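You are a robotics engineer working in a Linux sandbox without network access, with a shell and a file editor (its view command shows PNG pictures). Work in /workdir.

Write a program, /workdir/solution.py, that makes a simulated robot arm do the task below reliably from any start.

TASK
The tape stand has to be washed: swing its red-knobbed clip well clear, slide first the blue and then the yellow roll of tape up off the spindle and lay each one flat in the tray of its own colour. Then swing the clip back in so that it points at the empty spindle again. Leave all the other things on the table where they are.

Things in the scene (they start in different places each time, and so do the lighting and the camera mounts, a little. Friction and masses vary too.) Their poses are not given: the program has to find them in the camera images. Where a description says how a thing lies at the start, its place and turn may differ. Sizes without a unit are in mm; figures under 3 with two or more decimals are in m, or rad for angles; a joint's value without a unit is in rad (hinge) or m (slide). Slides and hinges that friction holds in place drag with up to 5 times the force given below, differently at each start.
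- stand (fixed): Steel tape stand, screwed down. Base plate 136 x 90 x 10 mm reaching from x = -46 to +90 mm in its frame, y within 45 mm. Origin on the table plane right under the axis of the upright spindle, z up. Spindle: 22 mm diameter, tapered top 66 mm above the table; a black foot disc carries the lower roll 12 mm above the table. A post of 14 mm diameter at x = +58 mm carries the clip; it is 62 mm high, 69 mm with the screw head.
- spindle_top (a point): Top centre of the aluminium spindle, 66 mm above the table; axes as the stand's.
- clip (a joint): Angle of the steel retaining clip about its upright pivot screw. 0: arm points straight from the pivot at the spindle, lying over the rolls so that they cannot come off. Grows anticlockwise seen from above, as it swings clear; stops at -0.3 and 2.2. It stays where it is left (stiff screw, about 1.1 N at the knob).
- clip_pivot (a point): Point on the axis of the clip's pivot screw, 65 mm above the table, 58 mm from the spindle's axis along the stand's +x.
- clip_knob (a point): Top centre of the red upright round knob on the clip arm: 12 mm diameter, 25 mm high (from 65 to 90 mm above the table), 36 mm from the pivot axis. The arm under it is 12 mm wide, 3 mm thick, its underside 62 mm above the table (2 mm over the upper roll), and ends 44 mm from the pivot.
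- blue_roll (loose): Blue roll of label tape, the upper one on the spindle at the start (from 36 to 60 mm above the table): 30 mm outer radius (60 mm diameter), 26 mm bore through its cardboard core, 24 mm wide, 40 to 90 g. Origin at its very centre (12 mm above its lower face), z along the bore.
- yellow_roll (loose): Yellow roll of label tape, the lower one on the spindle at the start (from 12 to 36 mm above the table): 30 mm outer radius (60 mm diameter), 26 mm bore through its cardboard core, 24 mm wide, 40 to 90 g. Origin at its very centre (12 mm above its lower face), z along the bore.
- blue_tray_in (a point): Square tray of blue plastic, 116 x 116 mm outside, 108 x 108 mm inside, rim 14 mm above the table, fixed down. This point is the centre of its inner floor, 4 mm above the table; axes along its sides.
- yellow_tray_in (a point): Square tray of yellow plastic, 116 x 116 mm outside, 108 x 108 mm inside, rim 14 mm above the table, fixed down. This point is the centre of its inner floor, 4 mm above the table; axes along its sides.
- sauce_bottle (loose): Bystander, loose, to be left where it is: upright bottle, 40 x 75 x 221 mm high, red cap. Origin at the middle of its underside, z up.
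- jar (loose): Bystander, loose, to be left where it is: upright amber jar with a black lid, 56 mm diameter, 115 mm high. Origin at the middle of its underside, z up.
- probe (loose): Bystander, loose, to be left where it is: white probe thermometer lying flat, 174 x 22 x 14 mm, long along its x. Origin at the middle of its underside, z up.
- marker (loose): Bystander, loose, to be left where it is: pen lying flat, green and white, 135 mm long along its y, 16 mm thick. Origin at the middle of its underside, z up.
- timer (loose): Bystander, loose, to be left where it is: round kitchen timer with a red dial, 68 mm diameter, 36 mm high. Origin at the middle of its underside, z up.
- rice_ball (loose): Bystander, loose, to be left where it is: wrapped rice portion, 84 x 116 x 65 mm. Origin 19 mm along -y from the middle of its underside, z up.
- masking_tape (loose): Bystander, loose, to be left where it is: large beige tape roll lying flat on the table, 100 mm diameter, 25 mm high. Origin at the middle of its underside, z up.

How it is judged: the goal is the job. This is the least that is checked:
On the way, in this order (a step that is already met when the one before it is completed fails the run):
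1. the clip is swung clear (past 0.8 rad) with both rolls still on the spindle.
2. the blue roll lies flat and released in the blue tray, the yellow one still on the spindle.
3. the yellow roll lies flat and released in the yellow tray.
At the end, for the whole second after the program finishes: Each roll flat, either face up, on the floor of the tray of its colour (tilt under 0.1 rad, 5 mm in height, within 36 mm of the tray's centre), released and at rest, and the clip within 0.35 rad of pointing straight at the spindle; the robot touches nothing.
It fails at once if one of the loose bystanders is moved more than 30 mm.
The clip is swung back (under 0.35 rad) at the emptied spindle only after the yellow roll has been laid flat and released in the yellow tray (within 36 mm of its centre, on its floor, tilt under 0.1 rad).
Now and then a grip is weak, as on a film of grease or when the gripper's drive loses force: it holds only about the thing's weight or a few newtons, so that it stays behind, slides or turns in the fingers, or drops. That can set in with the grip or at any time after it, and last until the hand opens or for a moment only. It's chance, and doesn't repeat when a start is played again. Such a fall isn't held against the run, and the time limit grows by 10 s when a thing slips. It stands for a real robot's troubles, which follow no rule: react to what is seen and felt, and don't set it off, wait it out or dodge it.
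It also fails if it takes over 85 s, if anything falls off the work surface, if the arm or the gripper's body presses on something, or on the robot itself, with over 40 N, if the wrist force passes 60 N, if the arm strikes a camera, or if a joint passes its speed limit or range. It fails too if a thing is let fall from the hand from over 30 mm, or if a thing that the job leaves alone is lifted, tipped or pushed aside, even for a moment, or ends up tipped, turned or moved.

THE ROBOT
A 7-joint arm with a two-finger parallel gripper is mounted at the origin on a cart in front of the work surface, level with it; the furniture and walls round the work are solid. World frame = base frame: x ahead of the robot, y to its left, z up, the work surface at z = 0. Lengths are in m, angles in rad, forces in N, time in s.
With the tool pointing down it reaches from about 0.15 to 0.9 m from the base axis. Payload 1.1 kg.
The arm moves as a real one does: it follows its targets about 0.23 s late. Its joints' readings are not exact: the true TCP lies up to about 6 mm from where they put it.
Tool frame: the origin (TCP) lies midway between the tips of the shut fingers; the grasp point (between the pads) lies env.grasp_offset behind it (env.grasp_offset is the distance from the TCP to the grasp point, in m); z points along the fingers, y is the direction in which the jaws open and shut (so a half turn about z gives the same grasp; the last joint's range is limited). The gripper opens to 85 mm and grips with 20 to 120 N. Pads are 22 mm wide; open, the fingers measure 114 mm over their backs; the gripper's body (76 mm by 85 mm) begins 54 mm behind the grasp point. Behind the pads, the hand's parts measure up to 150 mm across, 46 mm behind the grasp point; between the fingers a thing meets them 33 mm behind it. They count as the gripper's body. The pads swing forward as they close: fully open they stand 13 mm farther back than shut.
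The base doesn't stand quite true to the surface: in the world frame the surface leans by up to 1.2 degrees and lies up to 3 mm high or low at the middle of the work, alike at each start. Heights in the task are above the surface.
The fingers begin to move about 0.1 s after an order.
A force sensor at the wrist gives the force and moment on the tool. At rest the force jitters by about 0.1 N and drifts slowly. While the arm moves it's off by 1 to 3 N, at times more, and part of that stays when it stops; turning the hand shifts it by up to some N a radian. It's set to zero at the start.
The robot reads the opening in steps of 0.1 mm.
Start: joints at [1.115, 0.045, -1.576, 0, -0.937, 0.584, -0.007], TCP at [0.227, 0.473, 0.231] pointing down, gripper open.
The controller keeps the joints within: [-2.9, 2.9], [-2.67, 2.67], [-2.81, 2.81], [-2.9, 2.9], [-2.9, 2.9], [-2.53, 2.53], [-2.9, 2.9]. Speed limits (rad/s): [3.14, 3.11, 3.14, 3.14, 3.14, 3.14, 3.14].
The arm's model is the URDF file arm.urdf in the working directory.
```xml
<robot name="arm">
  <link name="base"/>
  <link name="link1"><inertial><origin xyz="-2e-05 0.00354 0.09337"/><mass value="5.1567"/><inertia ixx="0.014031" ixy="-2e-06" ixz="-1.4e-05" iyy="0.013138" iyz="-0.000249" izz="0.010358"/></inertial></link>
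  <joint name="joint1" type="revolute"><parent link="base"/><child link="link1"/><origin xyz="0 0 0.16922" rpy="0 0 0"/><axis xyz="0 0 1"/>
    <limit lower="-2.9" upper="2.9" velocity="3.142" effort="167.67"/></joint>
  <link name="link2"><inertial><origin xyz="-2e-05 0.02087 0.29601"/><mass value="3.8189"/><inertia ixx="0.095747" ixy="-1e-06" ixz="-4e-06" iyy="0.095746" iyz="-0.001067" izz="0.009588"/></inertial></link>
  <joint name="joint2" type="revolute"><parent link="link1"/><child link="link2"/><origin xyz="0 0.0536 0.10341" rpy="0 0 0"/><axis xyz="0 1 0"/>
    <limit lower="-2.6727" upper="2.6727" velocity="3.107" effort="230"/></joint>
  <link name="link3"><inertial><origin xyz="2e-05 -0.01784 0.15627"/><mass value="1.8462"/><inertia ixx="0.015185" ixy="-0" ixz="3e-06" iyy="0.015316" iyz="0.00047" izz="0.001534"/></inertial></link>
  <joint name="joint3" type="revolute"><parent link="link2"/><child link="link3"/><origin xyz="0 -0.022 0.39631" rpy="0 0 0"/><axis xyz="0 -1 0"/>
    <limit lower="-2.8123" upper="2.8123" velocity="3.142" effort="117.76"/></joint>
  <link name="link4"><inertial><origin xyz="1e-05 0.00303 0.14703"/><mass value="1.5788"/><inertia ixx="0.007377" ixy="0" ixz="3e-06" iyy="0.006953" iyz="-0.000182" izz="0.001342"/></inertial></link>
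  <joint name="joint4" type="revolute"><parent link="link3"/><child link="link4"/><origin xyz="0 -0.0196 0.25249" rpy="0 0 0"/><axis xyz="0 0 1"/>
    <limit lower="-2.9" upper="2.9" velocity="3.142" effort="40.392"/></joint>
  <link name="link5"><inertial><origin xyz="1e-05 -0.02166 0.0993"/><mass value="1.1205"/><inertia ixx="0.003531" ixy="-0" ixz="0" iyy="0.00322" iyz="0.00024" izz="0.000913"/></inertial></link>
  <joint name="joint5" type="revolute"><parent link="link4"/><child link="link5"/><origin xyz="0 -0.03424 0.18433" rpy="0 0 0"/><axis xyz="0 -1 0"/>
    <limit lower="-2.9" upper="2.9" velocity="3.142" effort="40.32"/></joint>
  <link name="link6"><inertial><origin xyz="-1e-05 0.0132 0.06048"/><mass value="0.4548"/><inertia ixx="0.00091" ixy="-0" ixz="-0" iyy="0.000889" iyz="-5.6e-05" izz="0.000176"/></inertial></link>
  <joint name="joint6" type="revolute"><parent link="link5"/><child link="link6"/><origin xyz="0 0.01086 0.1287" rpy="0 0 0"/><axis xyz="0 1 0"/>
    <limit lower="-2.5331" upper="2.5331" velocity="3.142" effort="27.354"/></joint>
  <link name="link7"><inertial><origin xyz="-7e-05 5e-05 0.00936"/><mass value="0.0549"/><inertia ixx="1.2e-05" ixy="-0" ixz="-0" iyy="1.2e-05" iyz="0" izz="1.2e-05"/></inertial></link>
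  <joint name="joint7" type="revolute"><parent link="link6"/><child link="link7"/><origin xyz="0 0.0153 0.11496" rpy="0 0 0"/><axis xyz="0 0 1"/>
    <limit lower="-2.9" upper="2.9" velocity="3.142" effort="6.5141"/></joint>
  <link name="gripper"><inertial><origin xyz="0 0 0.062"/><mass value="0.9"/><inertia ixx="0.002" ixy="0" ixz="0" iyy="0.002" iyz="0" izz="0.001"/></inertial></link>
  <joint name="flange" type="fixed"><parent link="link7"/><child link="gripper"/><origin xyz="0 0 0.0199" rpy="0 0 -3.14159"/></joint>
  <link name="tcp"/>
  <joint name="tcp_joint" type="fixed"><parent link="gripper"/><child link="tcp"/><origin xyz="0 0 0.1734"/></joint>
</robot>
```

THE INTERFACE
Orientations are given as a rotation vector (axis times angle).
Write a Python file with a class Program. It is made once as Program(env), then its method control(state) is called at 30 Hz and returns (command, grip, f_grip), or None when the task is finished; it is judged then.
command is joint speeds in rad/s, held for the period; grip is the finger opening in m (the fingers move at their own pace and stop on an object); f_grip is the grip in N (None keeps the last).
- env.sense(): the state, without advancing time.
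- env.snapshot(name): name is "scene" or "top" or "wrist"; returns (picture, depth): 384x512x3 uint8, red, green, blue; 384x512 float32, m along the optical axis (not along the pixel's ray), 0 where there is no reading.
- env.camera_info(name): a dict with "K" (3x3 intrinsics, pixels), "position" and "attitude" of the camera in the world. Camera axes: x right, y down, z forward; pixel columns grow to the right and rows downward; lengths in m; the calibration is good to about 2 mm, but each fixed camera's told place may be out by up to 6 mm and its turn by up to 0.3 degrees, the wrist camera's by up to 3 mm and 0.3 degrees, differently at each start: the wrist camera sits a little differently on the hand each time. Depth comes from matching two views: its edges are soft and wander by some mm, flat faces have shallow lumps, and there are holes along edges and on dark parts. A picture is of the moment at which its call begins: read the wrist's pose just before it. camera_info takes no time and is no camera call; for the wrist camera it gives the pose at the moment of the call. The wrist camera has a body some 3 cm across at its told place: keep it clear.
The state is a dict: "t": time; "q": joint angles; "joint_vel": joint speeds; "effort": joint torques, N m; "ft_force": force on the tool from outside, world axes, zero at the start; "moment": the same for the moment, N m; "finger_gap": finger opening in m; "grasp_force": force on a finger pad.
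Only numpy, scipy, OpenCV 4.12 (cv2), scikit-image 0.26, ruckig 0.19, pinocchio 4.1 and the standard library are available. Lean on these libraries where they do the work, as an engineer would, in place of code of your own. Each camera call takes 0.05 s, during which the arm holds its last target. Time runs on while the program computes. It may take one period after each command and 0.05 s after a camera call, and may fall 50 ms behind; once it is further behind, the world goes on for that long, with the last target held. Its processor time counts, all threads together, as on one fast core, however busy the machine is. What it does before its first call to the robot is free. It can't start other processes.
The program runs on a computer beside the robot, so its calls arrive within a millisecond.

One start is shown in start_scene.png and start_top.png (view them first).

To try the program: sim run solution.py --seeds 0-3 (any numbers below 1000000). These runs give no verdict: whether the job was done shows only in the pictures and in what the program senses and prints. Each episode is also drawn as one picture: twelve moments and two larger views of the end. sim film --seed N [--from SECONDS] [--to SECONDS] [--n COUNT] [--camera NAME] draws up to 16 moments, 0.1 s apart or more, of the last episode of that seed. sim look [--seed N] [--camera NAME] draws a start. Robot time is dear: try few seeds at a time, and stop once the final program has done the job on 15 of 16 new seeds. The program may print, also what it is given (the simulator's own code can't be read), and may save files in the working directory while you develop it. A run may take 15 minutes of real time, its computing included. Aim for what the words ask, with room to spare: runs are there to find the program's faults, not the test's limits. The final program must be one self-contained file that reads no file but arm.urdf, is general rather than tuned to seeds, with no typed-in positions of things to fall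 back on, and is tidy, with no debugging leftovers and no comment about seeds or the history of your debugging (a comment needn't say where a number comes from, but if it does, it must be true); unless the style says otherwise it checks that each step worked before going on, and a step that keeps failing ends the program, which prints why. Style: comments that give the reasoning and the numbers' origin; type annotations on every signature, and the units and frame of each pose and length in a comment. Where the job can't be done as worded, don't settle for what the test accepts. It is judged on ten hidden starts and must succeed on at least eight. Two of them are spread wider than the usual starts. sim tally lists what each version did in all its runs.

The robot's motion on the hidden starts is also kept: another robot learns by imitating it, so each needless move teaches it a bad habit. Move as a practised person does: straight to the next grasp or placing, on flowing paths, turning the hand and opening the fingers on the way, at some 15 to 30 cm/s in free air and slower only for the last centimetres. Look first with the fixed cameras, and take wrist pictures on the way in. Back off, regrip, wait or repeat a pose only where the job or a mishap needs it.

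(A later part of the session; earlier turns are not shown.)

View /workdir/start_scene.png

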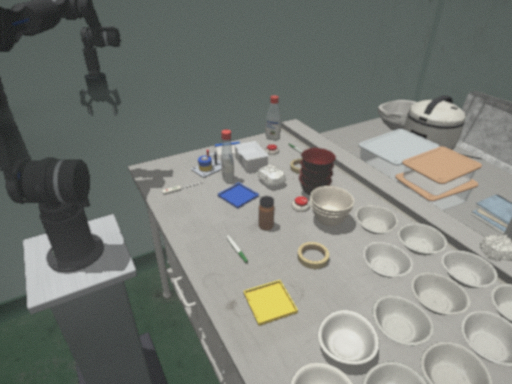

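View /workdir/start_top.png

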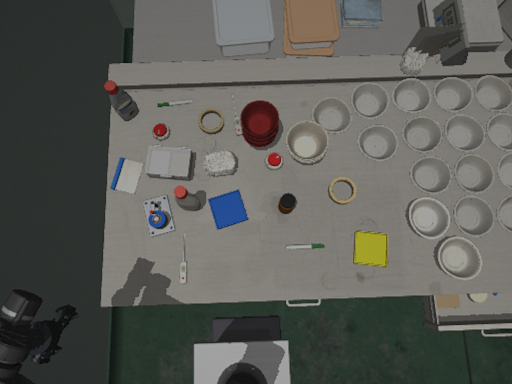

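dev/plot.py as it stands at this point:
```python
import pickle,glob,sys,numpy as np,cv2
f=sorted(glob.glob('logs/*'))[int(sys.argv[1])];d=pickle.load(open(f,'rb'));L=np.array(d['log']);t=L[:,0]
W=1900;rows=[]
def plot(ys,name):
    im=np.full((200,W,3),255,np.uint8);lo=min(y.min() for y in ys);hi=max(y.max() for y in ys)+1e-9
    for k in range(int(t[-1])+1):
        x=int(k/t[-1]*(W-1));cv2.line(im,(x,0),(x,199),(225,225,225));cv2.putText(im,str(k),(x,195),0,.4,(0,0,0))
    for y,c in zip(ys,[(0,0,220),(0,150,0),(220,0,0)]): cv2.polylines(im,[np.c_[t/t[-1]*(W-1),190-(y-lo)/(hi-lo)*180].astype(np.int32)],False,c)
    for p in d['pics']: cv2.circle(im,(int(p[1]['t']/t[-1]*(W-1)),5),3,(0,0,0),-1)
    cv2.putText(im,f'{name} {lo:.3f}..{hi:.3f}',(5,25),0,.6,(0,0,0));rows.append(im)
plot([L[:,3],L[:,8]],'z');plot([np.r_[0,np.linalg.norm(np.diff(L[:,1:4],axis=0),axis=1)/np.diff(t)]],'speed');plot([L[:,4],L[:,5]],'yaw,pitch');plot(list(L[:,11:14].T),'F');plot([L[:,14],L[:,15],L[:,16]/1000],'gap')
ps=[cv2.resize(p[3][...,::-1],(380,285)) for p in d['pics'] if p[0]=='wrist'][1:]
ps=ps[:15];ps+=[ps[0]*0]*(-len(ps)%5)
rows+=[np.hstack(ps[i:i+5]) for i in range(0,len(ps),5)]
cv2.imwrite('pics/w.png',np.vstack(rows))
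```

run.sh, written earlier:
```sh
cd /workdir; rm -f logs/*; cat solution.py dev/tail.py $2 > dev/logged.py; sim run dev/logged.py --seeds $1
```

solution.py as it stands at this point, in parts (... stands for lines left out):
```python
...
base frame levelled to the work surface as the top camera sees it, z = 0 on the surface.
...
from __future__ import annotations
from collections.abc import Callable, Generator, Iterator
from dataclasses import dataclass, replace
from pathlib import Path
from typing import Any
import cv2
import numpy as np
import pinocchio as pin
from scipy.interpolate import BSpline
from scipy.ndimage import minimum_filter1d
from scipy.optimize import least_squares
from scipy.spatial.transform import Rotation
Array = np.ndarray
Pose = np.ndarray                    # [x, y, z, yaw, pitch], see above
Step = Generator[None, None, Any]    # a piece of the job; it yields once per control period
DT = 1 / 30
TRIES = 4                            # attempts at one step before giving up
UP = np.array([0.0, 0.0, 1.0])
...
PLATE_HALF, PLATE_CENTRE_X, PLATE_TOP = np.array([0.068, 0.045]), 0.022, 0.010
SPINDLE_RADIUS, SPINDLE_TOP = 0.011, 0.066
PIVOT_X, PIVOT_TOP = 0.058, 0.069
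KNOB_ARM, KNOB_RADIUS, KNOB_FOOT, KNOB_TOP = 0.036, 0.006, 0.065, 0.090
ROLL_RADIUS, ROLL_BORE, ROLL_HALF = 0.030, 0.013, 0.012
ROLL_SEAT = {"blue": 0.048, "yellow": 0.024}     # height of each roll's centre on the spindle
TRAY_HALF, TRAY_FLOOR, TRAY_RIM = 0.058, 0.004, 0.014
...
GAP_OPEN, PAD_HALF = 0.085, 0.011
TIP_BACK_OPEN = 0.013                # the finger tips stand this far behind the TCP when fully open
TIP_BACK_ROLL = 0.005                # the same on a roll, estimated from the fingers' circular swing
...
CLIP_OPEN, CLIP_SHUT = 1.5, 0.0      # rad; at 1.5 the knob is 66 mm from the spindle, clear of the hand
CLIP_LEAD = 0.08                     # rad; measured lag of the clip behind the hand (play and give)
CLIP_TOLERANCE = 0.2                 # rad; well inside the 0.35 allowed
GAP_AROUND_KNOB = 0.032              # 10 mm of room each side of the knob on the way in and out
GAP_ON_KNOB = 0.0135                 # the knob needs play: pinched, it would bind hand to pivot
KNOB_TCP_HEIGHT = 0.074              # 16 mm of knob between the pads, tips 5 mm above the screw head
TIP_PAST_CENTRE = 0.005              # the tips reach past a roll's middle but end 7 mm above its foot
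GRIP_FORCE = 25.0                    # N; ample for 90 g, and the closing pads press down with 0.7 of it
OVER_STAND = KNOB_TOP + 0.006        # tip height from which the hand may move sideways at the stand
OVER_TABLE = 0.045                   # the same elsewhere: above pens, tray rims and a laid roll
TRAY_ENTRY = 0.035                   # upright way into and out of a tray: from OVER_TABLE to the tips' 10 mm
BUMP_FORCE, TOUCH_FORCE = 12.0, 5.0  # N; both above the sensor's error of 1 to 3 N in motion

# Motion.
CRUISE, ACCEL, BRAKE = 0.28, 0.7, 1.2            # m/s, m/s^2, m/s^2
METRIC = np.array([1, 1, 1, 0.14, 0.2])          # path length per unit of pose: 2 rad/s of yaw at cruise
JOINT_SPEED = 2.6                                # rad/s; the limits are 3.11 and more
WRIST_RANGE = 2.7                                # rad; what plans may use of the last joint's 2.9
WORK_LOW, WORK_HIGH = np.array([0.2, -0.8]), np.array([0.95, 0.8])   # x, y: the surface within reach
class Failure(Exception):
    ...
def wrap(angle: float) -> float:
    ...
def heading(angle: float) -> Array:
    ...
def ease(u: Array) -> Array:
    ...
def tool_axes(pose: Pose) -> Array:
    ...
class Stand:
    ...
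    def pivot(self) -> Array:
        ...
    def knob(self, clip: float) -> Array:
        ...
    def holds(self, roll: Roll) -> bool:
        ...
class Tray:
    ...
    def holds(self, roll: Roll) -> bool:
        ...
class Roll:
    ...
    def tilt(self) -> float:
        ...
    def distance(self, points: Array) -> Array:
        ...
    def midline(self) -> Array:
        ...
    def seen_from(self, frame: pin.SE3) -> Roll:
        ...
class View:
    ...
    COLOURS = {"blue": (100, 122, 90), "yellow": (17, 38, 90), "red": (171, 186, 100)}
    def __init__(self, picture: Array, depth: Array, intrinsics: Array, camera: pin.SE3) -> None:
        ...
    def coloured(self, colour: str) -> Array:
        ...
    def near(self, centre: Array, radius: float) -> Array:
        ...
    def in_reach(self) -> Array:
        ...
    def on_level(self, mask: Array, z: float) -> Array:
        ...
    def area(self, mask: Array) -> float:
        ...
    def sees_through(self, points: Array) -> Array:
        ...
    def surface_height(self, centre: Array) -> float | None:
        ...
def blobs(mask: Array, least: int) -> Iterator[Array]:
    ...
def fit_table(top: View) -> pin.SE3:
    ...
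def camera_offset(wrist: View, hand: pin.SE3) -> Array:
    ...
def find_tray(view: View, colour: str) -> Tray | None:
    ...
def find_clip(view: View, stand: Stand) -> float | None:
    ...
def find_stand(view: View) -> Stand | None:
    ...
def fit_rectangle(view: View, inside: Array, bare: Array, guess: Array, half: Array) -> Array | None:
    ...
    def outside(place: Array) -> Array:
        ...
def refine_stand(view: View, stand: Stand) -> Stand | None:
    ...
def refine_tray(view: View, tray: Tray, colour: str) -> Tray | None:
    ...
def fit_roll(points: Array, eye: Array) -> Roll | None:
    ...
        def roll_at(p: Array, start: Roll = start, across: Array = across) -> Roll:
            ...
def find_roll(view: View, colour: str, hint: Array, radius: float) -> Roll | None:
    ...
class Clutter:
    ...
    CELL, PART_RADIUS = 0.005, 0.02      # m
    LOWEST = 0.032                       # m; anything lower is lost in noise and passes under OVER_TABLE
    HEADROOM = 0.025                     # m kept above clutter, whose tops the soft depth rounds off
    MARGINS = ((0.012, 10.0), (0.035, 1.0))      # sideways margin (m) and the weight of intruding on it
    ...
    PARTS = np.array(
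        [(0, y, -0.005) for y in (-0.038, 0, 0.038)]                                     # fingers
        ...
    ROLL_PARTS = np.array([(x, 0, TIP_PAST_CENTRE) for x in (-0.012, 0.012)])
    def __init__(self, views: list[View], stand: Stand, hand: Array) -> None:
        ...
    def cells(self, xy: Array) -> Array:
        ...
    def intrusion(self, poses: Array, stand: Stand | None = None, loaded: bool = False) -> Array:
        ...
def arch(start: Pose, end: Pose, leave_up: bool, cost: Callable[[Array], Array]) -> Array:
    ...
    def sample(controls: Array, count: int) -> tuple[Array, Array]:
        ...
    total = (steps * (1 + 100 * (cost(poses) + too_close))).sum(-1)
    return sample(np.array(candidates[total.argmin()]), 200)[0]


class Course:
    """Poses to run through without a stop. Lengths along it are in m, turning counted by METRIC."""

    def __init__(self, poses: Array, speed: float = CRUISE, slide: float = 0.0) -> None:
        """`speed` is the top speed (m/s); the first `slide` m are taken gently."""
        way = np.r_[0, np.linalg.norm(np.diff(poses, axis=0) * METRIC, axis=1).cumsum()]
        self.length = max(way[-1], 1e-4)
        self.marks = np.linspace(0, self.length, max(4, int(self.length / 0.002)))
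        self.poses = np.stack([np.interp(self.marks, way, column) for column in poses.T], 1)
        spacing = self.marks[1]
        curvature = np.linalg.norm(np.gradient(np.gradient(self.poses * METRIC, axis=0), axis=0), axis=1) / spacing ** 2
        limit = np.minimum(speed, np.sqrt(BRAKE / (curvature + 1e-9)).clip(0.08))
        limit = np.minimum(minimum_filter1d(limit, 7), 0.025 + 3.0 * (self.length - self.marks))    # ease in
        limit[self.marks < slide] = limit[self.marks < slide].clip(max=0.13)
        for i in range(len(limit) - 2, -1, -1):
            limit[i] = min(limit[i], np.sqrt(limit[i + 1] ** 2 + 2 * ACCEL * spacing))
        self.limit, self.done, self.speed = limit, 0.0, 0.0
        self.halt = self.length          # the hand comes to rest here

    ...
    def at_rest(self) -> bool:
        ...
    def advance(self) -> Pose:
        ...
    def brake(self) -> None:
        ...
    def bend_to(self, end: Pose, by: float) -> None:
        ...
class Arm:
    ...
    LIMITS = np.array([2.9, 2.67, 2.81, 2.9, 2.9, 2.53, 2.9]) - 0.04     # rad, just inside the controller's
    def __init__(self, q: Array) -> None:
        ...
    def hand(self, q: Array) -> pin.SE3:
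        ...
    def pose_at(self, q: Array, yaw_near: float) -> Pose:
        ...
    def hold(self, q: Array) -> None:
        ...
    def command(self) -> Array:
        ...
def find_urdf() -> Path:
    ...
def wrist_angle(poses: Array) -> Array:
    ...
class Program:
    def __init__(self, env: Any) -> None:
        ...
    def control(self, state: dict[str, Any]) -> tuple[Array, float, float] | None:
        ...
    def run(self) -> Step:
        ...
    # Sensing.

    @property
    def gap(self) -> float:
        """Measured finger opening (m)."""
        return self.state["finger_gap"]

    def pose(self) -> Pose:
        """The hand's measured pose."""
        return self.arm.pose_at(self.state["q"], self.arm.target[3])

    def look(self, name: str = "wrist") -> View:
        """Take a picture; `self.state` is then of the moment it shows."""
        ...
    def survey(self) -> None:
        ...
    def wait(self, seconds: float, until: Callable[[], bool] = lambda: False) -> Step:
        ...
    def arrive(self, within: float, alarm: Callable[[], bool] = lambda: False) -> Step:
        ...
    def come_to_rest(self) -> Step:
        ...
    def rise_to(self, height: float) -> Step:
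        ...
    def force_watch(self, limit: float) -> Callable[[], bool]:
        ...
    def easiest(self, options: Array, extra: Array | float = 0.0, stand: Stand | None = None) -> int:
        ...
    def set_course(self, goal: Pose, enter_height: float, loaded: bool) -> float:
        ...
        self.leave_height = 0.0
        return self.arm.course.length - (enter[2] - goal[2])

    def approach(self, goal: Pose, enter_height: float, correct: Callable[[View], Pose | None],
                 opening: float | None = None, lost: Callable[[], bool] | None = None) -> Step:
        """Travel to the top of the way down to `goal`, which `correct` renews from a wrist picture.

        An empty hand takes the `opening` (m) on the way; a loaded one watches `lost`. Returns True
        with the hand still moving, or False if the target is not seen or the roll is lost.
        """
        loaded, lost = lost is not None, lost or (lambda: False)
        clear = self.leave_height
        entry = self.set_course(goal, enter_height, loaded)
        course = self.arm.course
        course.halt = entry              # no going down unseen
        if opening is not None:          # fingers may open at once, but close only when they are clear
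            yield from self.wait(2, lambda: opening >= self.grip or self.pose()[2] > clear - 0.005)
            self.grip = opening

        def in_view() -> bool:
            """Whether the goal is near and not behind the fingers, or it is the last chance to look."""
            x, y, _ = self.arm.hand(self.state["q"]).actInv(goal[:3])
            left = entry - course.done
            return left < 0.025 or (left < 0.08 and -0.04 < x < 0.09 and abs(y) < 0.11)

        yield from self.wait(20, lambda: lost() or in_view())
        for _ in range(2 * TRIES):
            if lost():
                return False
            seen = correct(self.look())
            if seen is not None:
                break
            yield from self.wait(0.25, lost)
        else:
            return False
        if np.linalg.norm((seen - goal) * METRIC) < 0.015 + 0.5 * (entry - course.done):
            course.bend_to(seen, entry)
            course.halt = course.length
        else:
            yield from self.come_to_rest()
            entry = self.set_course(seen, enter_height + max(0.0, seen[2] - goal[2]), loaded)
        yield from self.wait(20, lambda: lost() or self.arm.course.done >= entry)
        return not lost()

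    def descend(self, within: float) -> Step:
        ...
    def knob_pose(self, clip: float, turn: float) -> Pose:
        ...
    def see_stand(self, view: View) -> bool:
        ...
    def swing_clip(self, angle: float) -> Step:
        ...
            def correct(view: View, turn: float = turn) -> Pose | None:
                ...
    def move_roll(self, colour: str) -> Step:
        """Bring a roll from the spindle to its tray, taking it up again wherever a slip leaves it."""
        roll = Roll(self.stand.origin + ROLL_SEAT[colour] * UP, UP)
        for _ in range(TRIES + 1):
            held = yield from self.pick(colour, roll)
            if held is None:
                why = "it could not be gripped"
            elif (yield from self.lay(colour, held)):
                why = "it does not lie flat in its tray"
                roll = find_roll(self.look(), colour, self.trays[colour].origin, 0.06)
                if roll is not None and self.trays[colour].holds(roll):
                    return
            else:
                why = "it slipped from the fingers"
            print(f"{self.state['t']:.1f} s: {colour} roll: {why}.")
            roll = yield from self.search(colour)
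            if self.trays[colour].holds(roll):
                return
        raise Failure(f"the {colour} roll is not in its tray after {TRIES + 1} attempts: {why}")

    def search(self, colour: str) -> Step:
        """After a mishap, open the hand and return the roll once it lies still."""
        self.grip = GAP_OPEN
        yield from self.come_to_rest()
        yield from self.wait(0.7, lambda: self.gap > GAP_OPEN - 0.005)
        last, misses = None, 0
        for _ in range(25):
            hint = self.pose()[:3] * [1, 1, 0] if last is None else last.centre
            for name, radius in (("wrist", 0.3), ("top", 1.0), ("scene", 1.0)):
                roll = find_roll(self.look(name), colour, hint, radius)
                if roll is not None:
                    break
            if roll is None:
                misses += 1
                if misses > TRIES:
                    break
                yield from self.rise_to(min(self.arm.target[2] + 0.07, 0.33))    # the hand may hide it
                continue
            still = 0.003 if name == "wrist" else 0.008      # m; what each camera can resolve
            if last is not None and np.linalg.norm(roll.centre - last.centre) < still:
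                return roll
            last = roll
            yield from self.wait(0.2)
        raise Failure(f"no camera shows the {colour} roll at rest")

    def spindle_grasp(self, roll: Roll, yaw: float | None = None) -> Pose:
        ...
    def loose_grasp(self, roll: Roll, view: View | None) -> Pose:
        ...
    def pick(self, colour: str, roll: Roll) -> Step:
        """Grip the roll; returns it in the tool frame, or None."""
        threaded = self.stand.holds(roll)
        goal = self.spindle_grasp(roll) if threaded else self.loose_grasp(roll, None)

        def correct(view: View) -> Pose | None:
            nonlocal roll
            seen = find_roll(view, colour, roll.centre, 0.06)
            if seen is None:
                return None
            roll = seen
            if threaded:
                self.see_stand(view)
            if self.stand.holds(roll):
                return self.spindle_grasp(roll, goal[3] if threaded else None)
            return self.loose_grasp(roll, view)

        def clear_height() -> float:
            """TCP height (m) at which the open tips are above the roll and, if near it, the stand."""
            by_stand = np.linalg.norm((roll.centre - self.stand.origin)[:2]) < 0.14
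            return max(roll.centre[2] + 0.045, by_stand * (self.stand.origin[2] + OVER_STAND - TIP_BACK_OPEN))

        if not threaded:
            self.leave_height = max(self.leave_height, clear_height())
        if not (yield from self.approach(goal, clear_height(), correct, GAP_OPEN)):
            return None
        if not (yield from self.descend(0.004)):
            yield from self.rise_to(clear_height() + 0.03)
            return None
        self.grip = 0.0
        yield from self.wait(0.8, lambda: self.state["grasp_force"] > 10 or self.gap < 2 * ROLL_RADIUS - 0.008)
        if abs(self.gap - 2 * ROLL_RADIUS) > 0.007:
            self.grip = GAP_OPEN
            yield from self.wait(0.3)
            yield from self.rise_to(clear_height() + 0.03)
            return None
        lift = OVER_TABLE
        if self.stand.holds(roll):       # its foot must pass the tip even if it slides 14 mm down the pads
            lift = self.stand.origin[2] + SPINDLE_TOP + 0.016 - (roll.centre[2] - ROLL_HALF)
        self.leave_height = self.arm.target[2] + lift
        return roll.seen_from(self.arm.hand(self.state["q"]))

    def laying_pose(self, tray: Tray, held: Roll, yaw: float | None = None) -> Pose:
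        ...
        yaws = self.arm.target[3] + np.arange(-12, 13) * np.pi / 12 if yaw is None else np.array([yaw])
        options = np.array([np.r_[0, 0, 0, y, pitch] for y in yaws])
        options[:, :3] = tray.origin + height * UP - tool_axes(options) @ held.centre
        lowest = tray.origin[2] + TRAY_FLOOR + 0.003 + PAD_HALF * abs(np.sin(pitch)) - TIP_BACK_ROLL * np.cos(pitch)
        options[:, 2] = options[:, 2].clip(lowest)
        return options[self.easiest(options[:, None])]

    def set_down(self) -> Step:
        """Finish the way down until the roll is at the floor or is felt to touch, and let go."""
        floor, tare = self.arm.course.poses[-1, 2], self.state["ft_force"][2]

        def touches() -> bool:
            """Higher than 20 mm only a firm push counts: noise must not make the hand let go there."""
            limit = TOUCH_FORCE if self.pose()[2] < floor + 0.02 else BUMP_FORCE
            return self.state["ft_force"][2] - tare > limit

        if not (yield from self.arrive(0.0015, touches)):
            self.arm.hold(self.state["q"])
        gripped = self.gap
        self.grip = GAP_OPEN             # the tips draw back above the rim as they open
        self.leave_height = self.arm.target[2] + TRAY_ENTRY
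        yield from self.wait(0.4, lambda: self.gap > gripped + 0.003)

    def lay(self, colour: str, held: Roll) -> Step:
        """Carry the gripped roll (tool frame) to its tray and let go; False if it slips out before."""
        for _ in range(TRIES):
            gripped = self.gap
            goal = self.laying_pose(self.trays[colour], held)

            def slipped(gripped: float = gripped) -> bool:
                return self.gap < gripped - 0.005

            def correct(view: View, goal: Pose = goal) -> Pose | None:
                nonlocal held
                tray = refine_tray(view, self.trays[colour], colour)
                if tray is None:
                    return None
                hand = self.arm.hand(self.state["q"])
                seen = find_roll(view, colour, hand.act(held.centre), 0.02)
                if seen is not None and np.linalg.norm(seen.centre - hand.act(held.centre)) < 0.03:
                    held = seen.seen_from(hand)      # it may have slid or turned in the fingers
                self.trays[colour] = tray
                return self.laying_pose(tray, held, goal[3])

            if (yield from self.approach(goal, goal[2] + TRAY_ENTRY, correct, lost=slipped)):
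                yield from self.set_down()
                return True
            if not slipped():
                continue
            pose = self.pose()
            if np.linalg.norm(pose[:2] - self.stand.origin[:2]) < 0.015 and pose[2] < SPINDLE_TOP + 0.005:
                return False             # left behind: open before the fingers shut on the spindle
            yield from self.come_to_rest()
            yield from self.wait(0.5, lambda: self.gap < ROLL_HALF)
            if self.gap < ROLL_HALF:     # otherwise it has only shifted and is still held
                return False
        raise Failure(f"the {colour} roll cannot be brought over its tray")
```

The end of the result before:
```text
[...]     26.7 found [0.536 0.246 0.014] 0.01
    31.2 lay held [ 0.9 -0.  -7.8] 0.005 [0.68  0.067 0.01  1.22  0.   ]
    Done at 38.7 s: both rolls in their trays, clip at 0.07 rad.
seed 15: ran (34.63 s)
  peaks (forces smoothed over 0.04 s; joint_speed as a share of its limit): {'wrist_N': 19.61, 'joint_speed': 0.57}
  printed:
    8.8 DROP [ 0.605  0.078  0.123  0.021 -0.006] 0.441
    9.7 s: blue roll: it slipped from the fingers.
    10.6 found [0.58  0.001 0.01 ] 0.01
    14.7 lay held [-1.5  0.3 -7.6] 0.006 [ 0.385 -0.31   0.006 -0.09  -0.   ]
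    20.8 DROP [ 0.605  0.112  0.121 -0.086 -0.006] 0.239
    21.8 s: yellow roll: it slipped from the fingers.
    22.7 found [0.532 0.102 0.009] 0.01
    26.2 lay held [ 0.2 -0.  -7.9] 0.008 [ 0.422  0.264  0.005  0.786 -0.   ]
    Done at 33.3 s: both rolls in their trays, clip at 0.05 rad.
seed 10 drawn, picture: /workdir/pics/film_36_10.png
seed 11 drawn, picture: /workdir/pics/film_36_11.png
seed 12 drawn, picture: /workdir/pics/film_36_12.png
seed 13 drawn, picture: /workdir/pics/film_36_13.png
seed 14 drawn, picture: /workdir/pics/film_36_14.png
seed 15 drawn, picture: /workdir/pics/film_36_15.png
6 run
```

```bash
cd /workdir; cat > dev/pl.sh <<'E'
i=$(python -c "
import pickle,glob,numpy as np
print(np.argmin([abs(pickle.load(open(f,'rb'))['log'][-1][0]-$1+.04) for f in sorted(glob.glob('logs/*'))]))"); python dev/plot.py $i; cp pics/w.png pics/$2.png
E
bash dev/pl.sh 31.4 a; bash dev/pl.sh 40.6 b; sim film --seed 11 --from 16.8 --to 18.6 --n 12 --camera wrist
```

View /workdir/pics/a.png

View /workdir/pics/b.png

```text
picture: /workdir/pics/part_0_11.png
```

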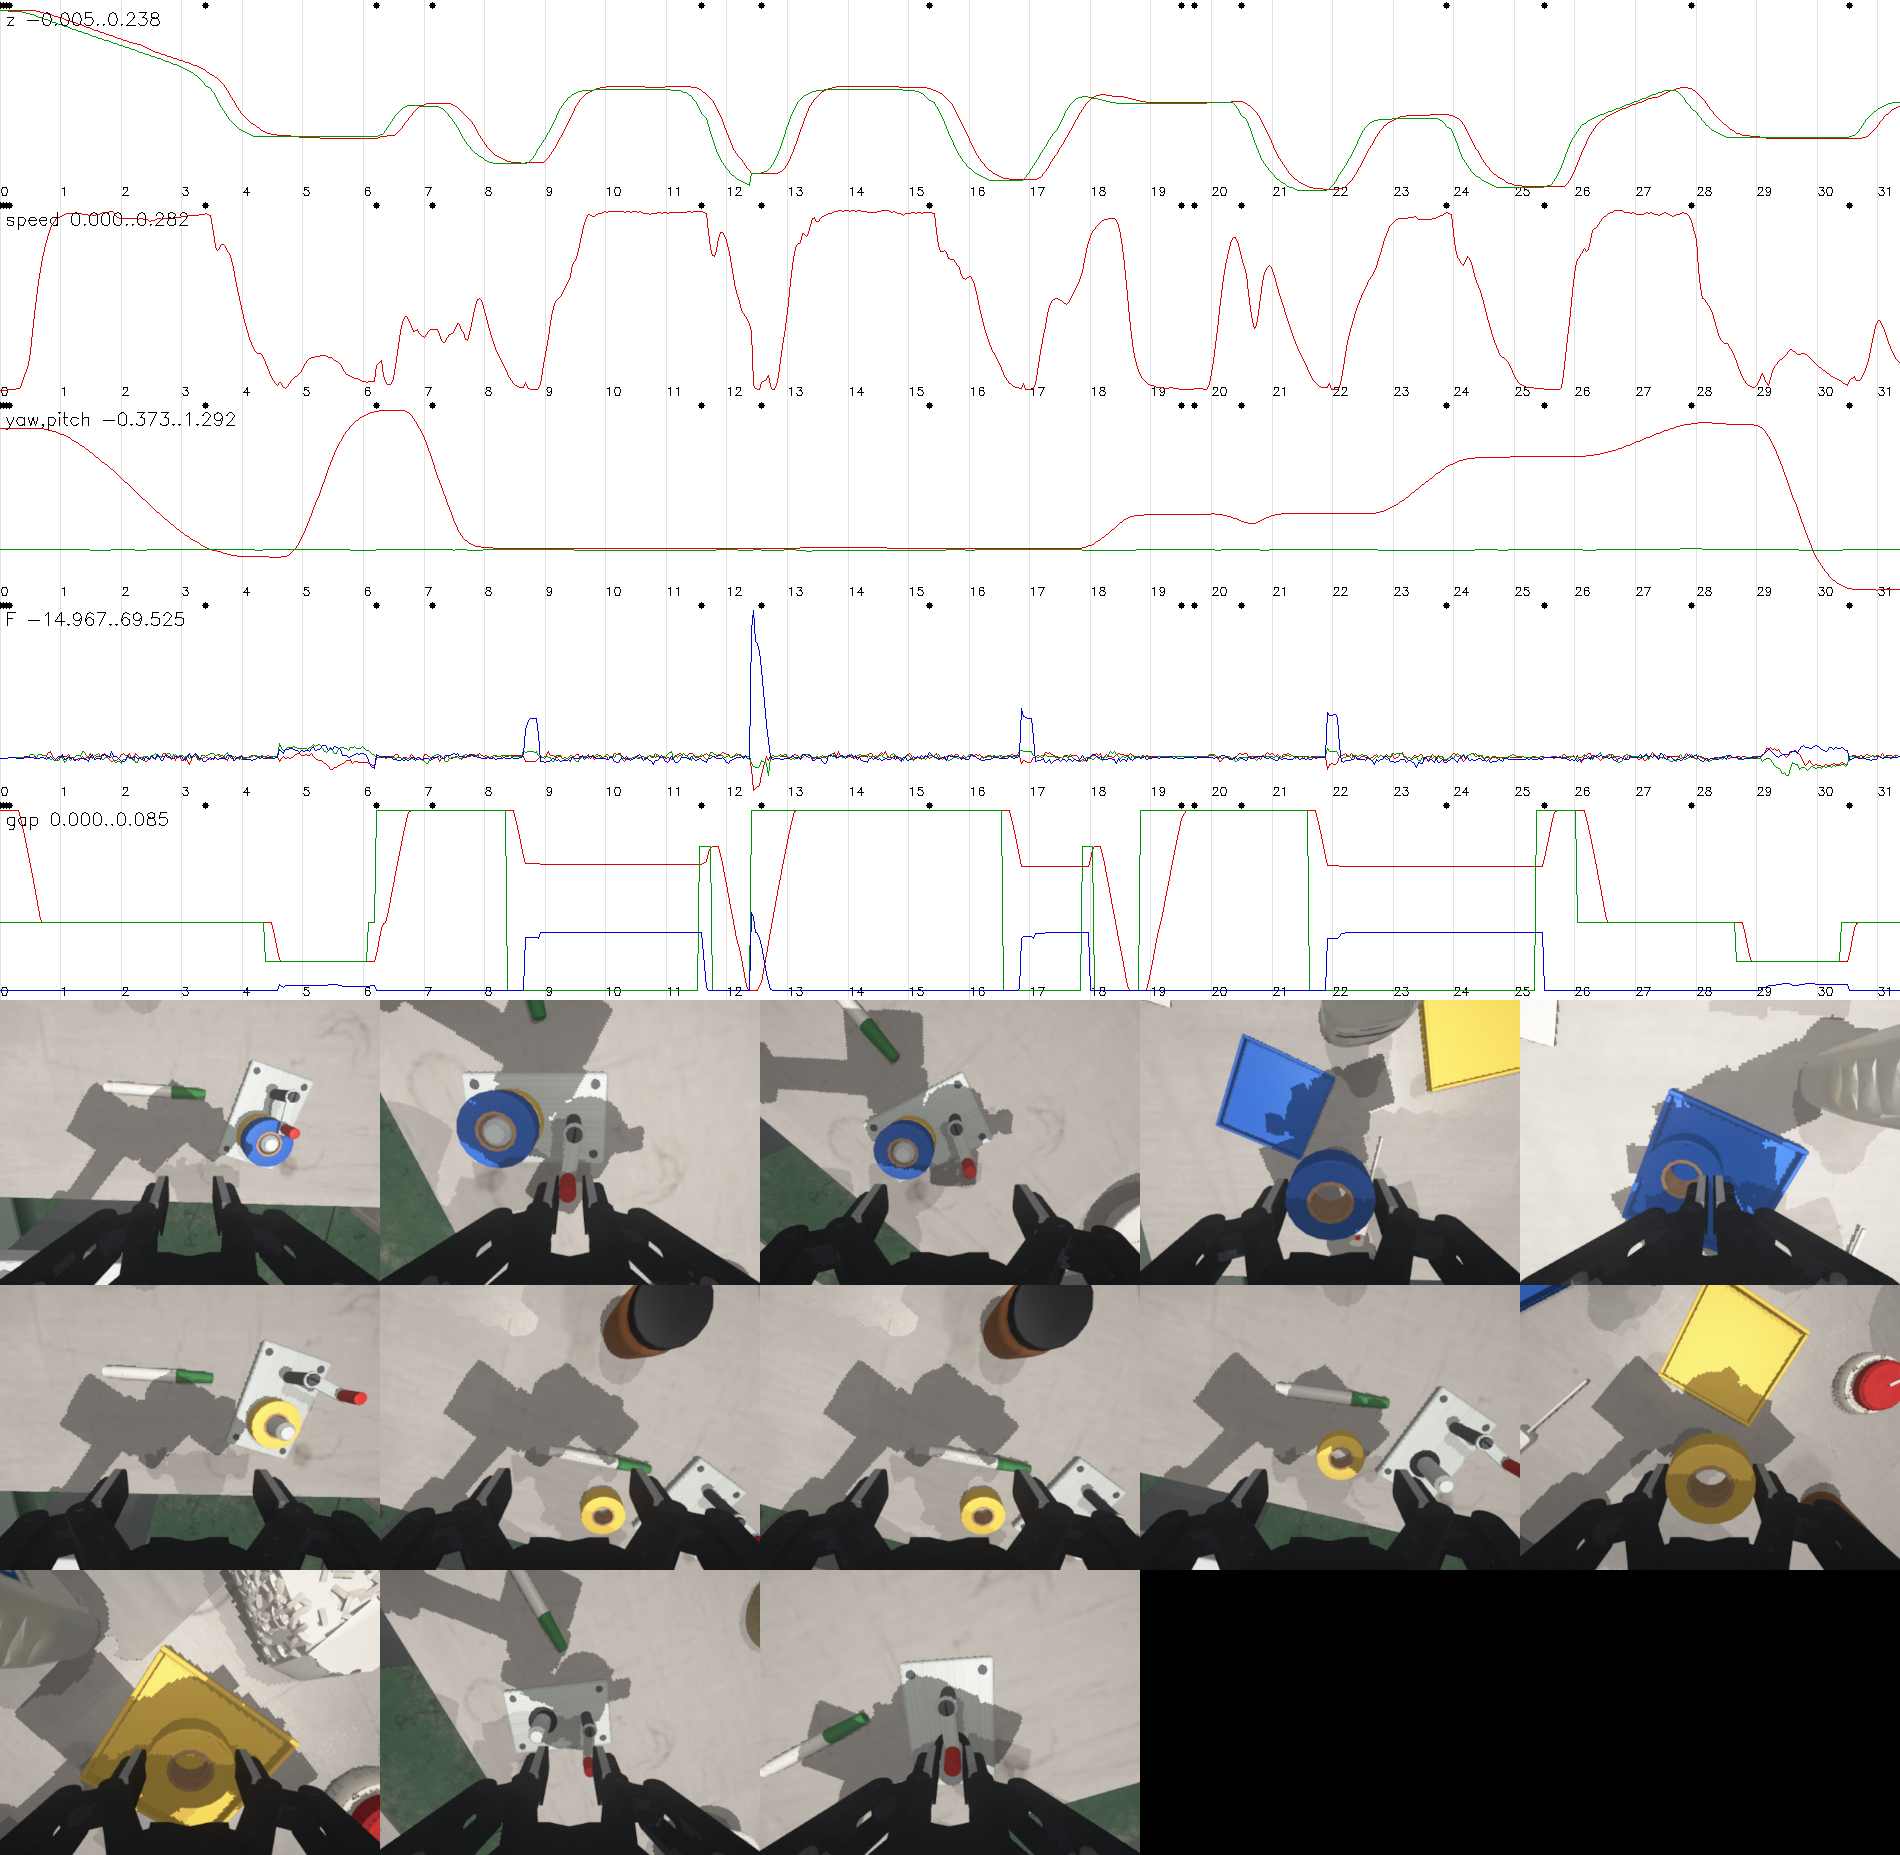

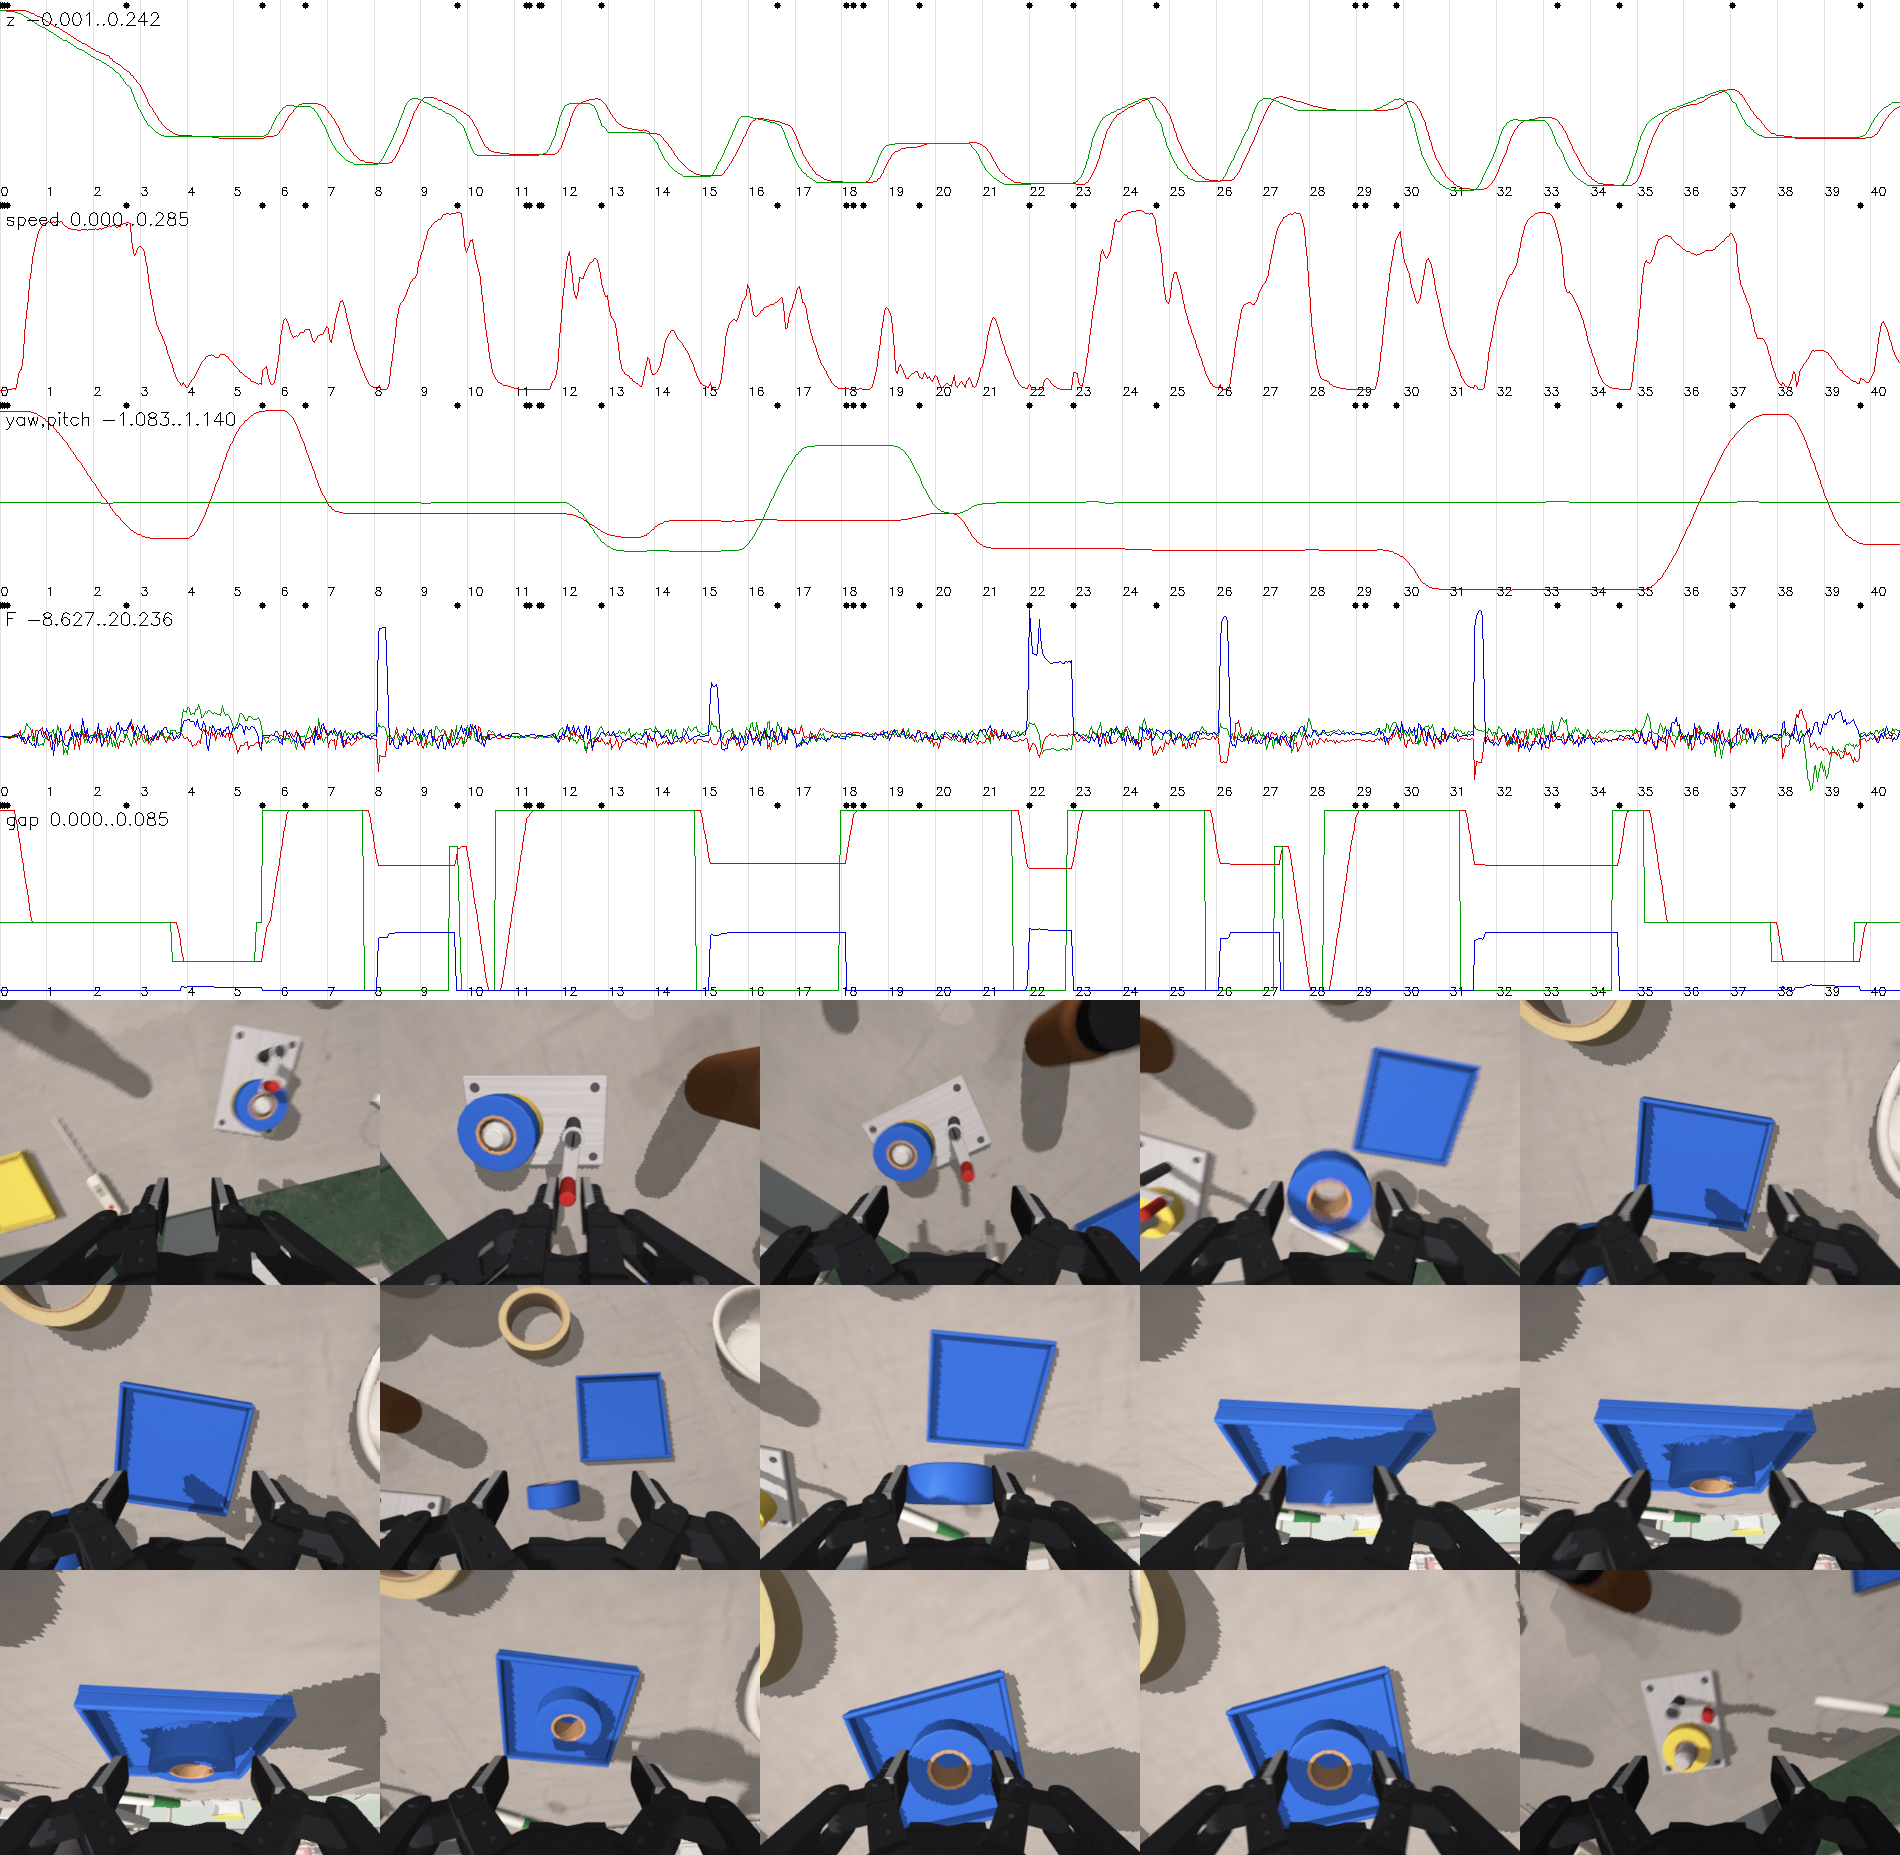

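```bash
cd /workdir; python - <<'E'
s=open('solution.py').read()
def rep(a,b):
    global s
    assert s.count(a)==1,(a,s.count(a))
    s=s.replace(a,b)
i=s.index("    def set_down(self)")
s=s[:i]+'''    def lay(self, colour: str, held: Roll) -> Step:
        """Carry the gripped roll (tool frame) to its tray and let go; False if it slips out before."""
        goal = self.laying_pose(self.trays[colour], held)

        def correct(view: View) -> Pose | None:
            tray = refine_tray(view, self.trays[colour], colour)
            if tray is None:
                return None
            self.trays[colour] = tray
            # The roll may have slid or turned in the fingers since it was gripped.
            hand = self.arm.hand(self.state["q"])
            seen = find_roll(view, colour, hand.act(held.centre), 0.02)
            in_hand = seen is not None and np.linalg.norm(seen.centre - hand.act(held.centre)) < 0.03
            return self.laying_pose(tray, seen.seen_from(hand) if in_hand else held, goal[3])

        if (yield from self.approach(goal, goal[2] + TRAY_ENTRY, correct)):
            yield from self.set_down()
        elif not self.empty():
            raise Failure(f"the wrist camera does not show the {colour} tray")
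        self.grip = GAP_OPEN             # the tips draw back above the rim as they open
        if self.empty():
            if self.arm.course.length - self.arm.course.done < 0.12:
                self.arm.hold(self.state["q"])       # braking would take the tips down on the fallen roll
            return False
        gripped = self.gap
        self.leave_height = self.arm.target[2] + TRAY_ENTRY
        yield from self.wait(0.4, lambda: self.gap > gripped + 0.003)
        return True

    def set_down(self) -> Step:
        """Finish the way down until the roll is at the tray's floor, is felt to touch, or is lost."""
        floor, tare = self.arm.course.poses[-1, 2], self.state["ft_force"][2]

        def stop() -> bool:
            """Higher than 20 mm only a firm push counts: noise must not make the hand let go there."""
            limit = TOUCH_FORCE if self.pose()[2] < floor + 0.02 else BUMP_FORCE
            return self.state["ft_force"][2] - tare > limit or self.empty()

        if not (yield from self.arrive(0.002, stop)):
            self.arm.hold(self.state["q"])
'''
rep("""GRIP_FORCE = 25.0""","""GAP_GRIP = 0.052                     # ordered for a 60 mm roll; empty, the fingers stay off the spindle
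GRIP_FORCE = 25.0""")
rep("""    def pose(self) -> Pose:""","""    def empty(self) -> bool:
        \"\"\"Whether the fingers, ordered to grip a roll, have closed on nothing.\"\"\"
        return self.gap < GAP_GRIP + 0.002

    def pose(self) -> Pose:""")
rep("""        self.grip = 0.0
        yield from self.wait(0.8, lambda: self.state["grasp_force"] > 10 or self.gap < 2 * ROLL_RADIUS - 0.008)
        if abs(self.gap - 2 * ROLL_RADIUS) > 0.007:
""","""        self.grip = GAP_GRIP
        yield from self.wait(0.6, lambda: self.state["grasp_force"] > 10 or self.empty())
        if self.empty() or self.gap > 2 * ROLL_RADIUS + 0.007:
""")
rep("opening: float | None = None, lost: Callable[[], bool] | None = None) -> Step:","opening: float | None = None) -> Step:")
rep("""        An empty hand takes the `opening` (m) on the way; a loaded one watches `lost`. Returns True
        with the hand still moving, or False if the target is not seen or the roll is lost.
        \"\"\"
        loaded, lost = lost is not None, lost or (lambda: False)
        clear = self.leave_height
""","""        The fingers take the `opening` (m) on the way; without one, they carry a roll. Returns True
        with the hand still moving, or False if the target is not seen or the roll is lost.
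        \"\"\"
        loaded, clear = opening is None, self.leave_height

        def lost() -> bool:
            return loaded and self.empty()

""")
rep("        if opening is not None:          #","        if not loaded:                   #")
rep("""    def __init__(self, poses: Array, speed: float = CRUISE, slide: float = 0.0) -> None:
        \"\"\"`speed` is the top speed (m/s); the first `slide` m are taken gently.\"\"\"
""","""    def __init__(self, poses: Array, speed: float = CRUISE, slide: float = 0.0) -> None:
        \"\"\"`speed` is the top speed (m/s). `slide` > 0 means that a roll is carried: that many m
        at the start are taken gently, and so is the landing.
        \"\"\"
""")
rep("""        limit = np.minimum(minimum_filter1d(limit, 7), 0.025 + 3.0 * (self.length - self.marks))    # ease in
""","""        left = self.length - self.marks
        landing = np.maximum(0.02 + 1.8 * left, 4.0 * left - 0.05) if slide else 0.025 + 3.0 * left     # m/s
        limit = np.minimum(minimum_filter1d(limit, 7), landing)
""")
rep("""            elif (yield from self.lay(colour, held)):
                why = "it does not lie flat in its tray"
                roll = find_roll(self.look(), colour, self.trays[colour].origin, 0.06)
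                if roll is not None and self.trays[colour].holds(roll):
                    return
            else:
                why = "it slipped from the fingers"
            print(f"{self.state['t']:.1f} s: {colour} roll: {why}.")
            roll = yield from self.search(colour)
            if self.trays[colour].holds(roll):
                return
""","""            elif (yield from self.lay(colour, held)):
                why = "it did not come to lie flat in its tray"
                laid = find_roll(self.look(), colour, self.trays[colour].origin, 0.06)
                if laid is not None and self.trays[colour].holds(laid):
                    return
            else:
                why = "it slipped from the fingers"
            roll = yield from self.search(colour)
            if self.trays[colour].holds(roll):
                return
            print(f"{self.state['t']:.1f} s: the {colour} roll is still to do: {why}.")
""")
rep("""        last, misses = None, 0
""","""        if abs(self.arm.target[4]) > 0.2:        # a leaning hand sees the surface at too flat an angle
            self.set_course(self.arm.target * [1, 1, 1, 1, 0] + [0, 0, 0.07, 0, 0], 0.0, False)
            yield from self.arrive(0.01)
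        last, misses = None, 0
""")
rep("""        raise Failure(f"no camera shows the {colour} roll at rest")""","""        raise Failure(f"no camera shows the {colour} roll at rest")""")
open('solution.py','w').write(s)
E
sed -i 's/s.at=s.rng.choice.*/s.at=s.rng.choice([0.09,0.06,0.03,0.01,0.003,0.001])/' dev/drop.py
bash dev/run.sh 16-21 dev/drop.py
```

```text
seed 16: ran (29.03 s)
  peaks (forces smoothed over 0.04 s; joint_speed as a share of its limit): {'wrist_N': 39.73, 'joint_speed': 0.54}
  printed:
    12.1 lay held [-1.7 -0.2 -9.1] 0.006 [ 0.493  0.34  -0.    -0.039  0.   ]
    12.6 DROP [ 0.49   0.332  0.05  -0.037  0.001] 0.01
    13.6 found [0.493 0.33  0.009] 0.01
    20.6 lay held [ 0.8 -0.  -7.8] 0.004 [ 0.607  0.086 -0.001  0.217  0.   ]
    20.7 DROP [ 0.569  0.011  0.099  0.195 -0.005] 0.09
    21.7 found [0.584 0.067 0.007] 0.0
    Done at 27.7 s: both rolls in their trays, clip at 0.03 rad.
seed 17: ran (24.88 s)
  peaks (forces smoothed over 0.04 s; joint_speed as a share of its limit): {'wrist_N': 20.73, 'joint_speed': 0.57}
  printed:
    9.8 lay held [-1.9  0.1 -9.1] 0.005 [ 0.515 -0.476  0.004 -0.114  0.   ]
    16.7 lay held [-1.8  0.1 -9.4] 0.008 [ 0.425  0.305  0.004 -0.116  0.   ]
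    17.1 DROP [ 0.421  0.279  0.086 -0.114 -0.   ] 0.03
    18.1 found [0.402 0.297 0.014] 0.0
    Done at 23.6 s: both rolls in their trays, clip at 0.01 rad.
seed 18: ran (25.65 s)
  peaks (forces smoothed over 0.04 s; joint_speed as a share of its limit): {'wrist_N': 18.44, 'joint_speed': 0.52}
  printed:
    10.6 DROP [ 0.522 -0.363  0.155  2.07   0.005] 0.06
    10.6 lay held [ 1.  0. -8.] 0.004 [ 0.509 -0.426  0.009  2.001 -0.   ]
    11.6 found [ 0.485 -0.427  0.016] 0.0
    17.7 DROP [5.670e-01 2.900e-01 2.880e-01 2.531e+00 2.000e-03] 0.06
    18.7 found [0.575 0.345 0.014] 0.0
    Done at 24.4 s: both rolls in their trays, clip at 0.05 rad.
seed 19: ran (25.88 s)
  peaks (forces smoothed over 0.04 s; joint_speed as a share of its limit): {'wrist_N': 17.66, 'joint_speed': 0.58}
  printed:
    9.7 lay held [-0.7  0.1 -8.8] 0.009 [ 0.489 -0.473  0.     0.407  0.   ]
    10.0 DROP [ 0.485 -0.419  0.086  0.41   0.001] 0.06
    11.0 found [ 0.481 -0.45   0.009] 0.0
    17.6 lay held [-3.5  0.2 -8.1] 0.006 [ 0.533  0.05   0.001  0.141 -0.   ]
    19.6 DROP [0.532 0.05  0.009 0.141 0.002] 0.003
    Done at 24.6 s: both rolls in their trays, clip at 0.01 rad.
seed 20: ran (25.65 s)
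  peaks (forces smoothed over 0.04 s; joint_speed as a share of its limit): {'wrist_N': 20.25, 'joint_speed': 0.55}
  printed:
    9.6 lay held [-2.2  0.3 -9.1] 0.003 [ 0.499 -0.462 -0.005  0.575  0.   ]
    9.9 DROP [ 0.492 -0.435  0.088  0.574  0.003] 0.03
    10.8 found [ 0.478 -0.474  0.004] 0.0
    15.2 found [ 0.446 -0.013  0.016] 0.0
    15.2 s: the yellow roll is still to do: it slipped from the fingers.
    18.2 lay held [-2.9 -0.3 -9.2] 0.004 [ 0.516  0.265 -0.001  0.578 -0.   ]
    18.4 DROP [0.492 0.183 0.105 0.579 0.001] 0.09
    19.3 found [0.49  0.269 0.008] 0.01
    Done at 24.4 s: both rolls in their trays, clip at 0.01 rad.
seed 21: ran (25.92 s)
  peaks (forces smoothed over 0.04 s; joint_speed as a share of its limit): {'wrist_N': 43.81, 'joint_speed': 0.54}
  printed:
    10.1 lay held [-1.6 -0.3 -9. ] 0.007 [ 0.531  0.017 -0.005  0.092 -0.   ]
    10.5 DROP [ 0.533  0.009  0.065  0.094 -0.007] 0.01
    11.5 found [0.51  0.031 0.005] 0.0
    16.9 lay held [-0.8  0.1 -7.8] 0.01 [ 0.542  0.26  -0.004  0.087 -0.   ]
    17.5 DROP [0.541 0.257 0.039 0.085 0.001] 0.003
    18.5 found [0.56  0.271 0.004] 0.0
    Done at 24.6 s: both rolls in their trays, clip at 0.01 rad.
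seed 16 drawn, picture: /workdir/pics/film_42_16.png
seed 17 drawn, picture: /workdir/pics/film_42_17.png
seed 18 drawn, picture: /workdir/pics/film_42_18.png
seed 19 drawn, picture: /workdir/pics/film_42_19.png
seed 20 drawn, picture: /workdir/pics/film_42_20.png
seed 21 drawn, picture: /workdir/pics/film_42_21.png
6 run
```

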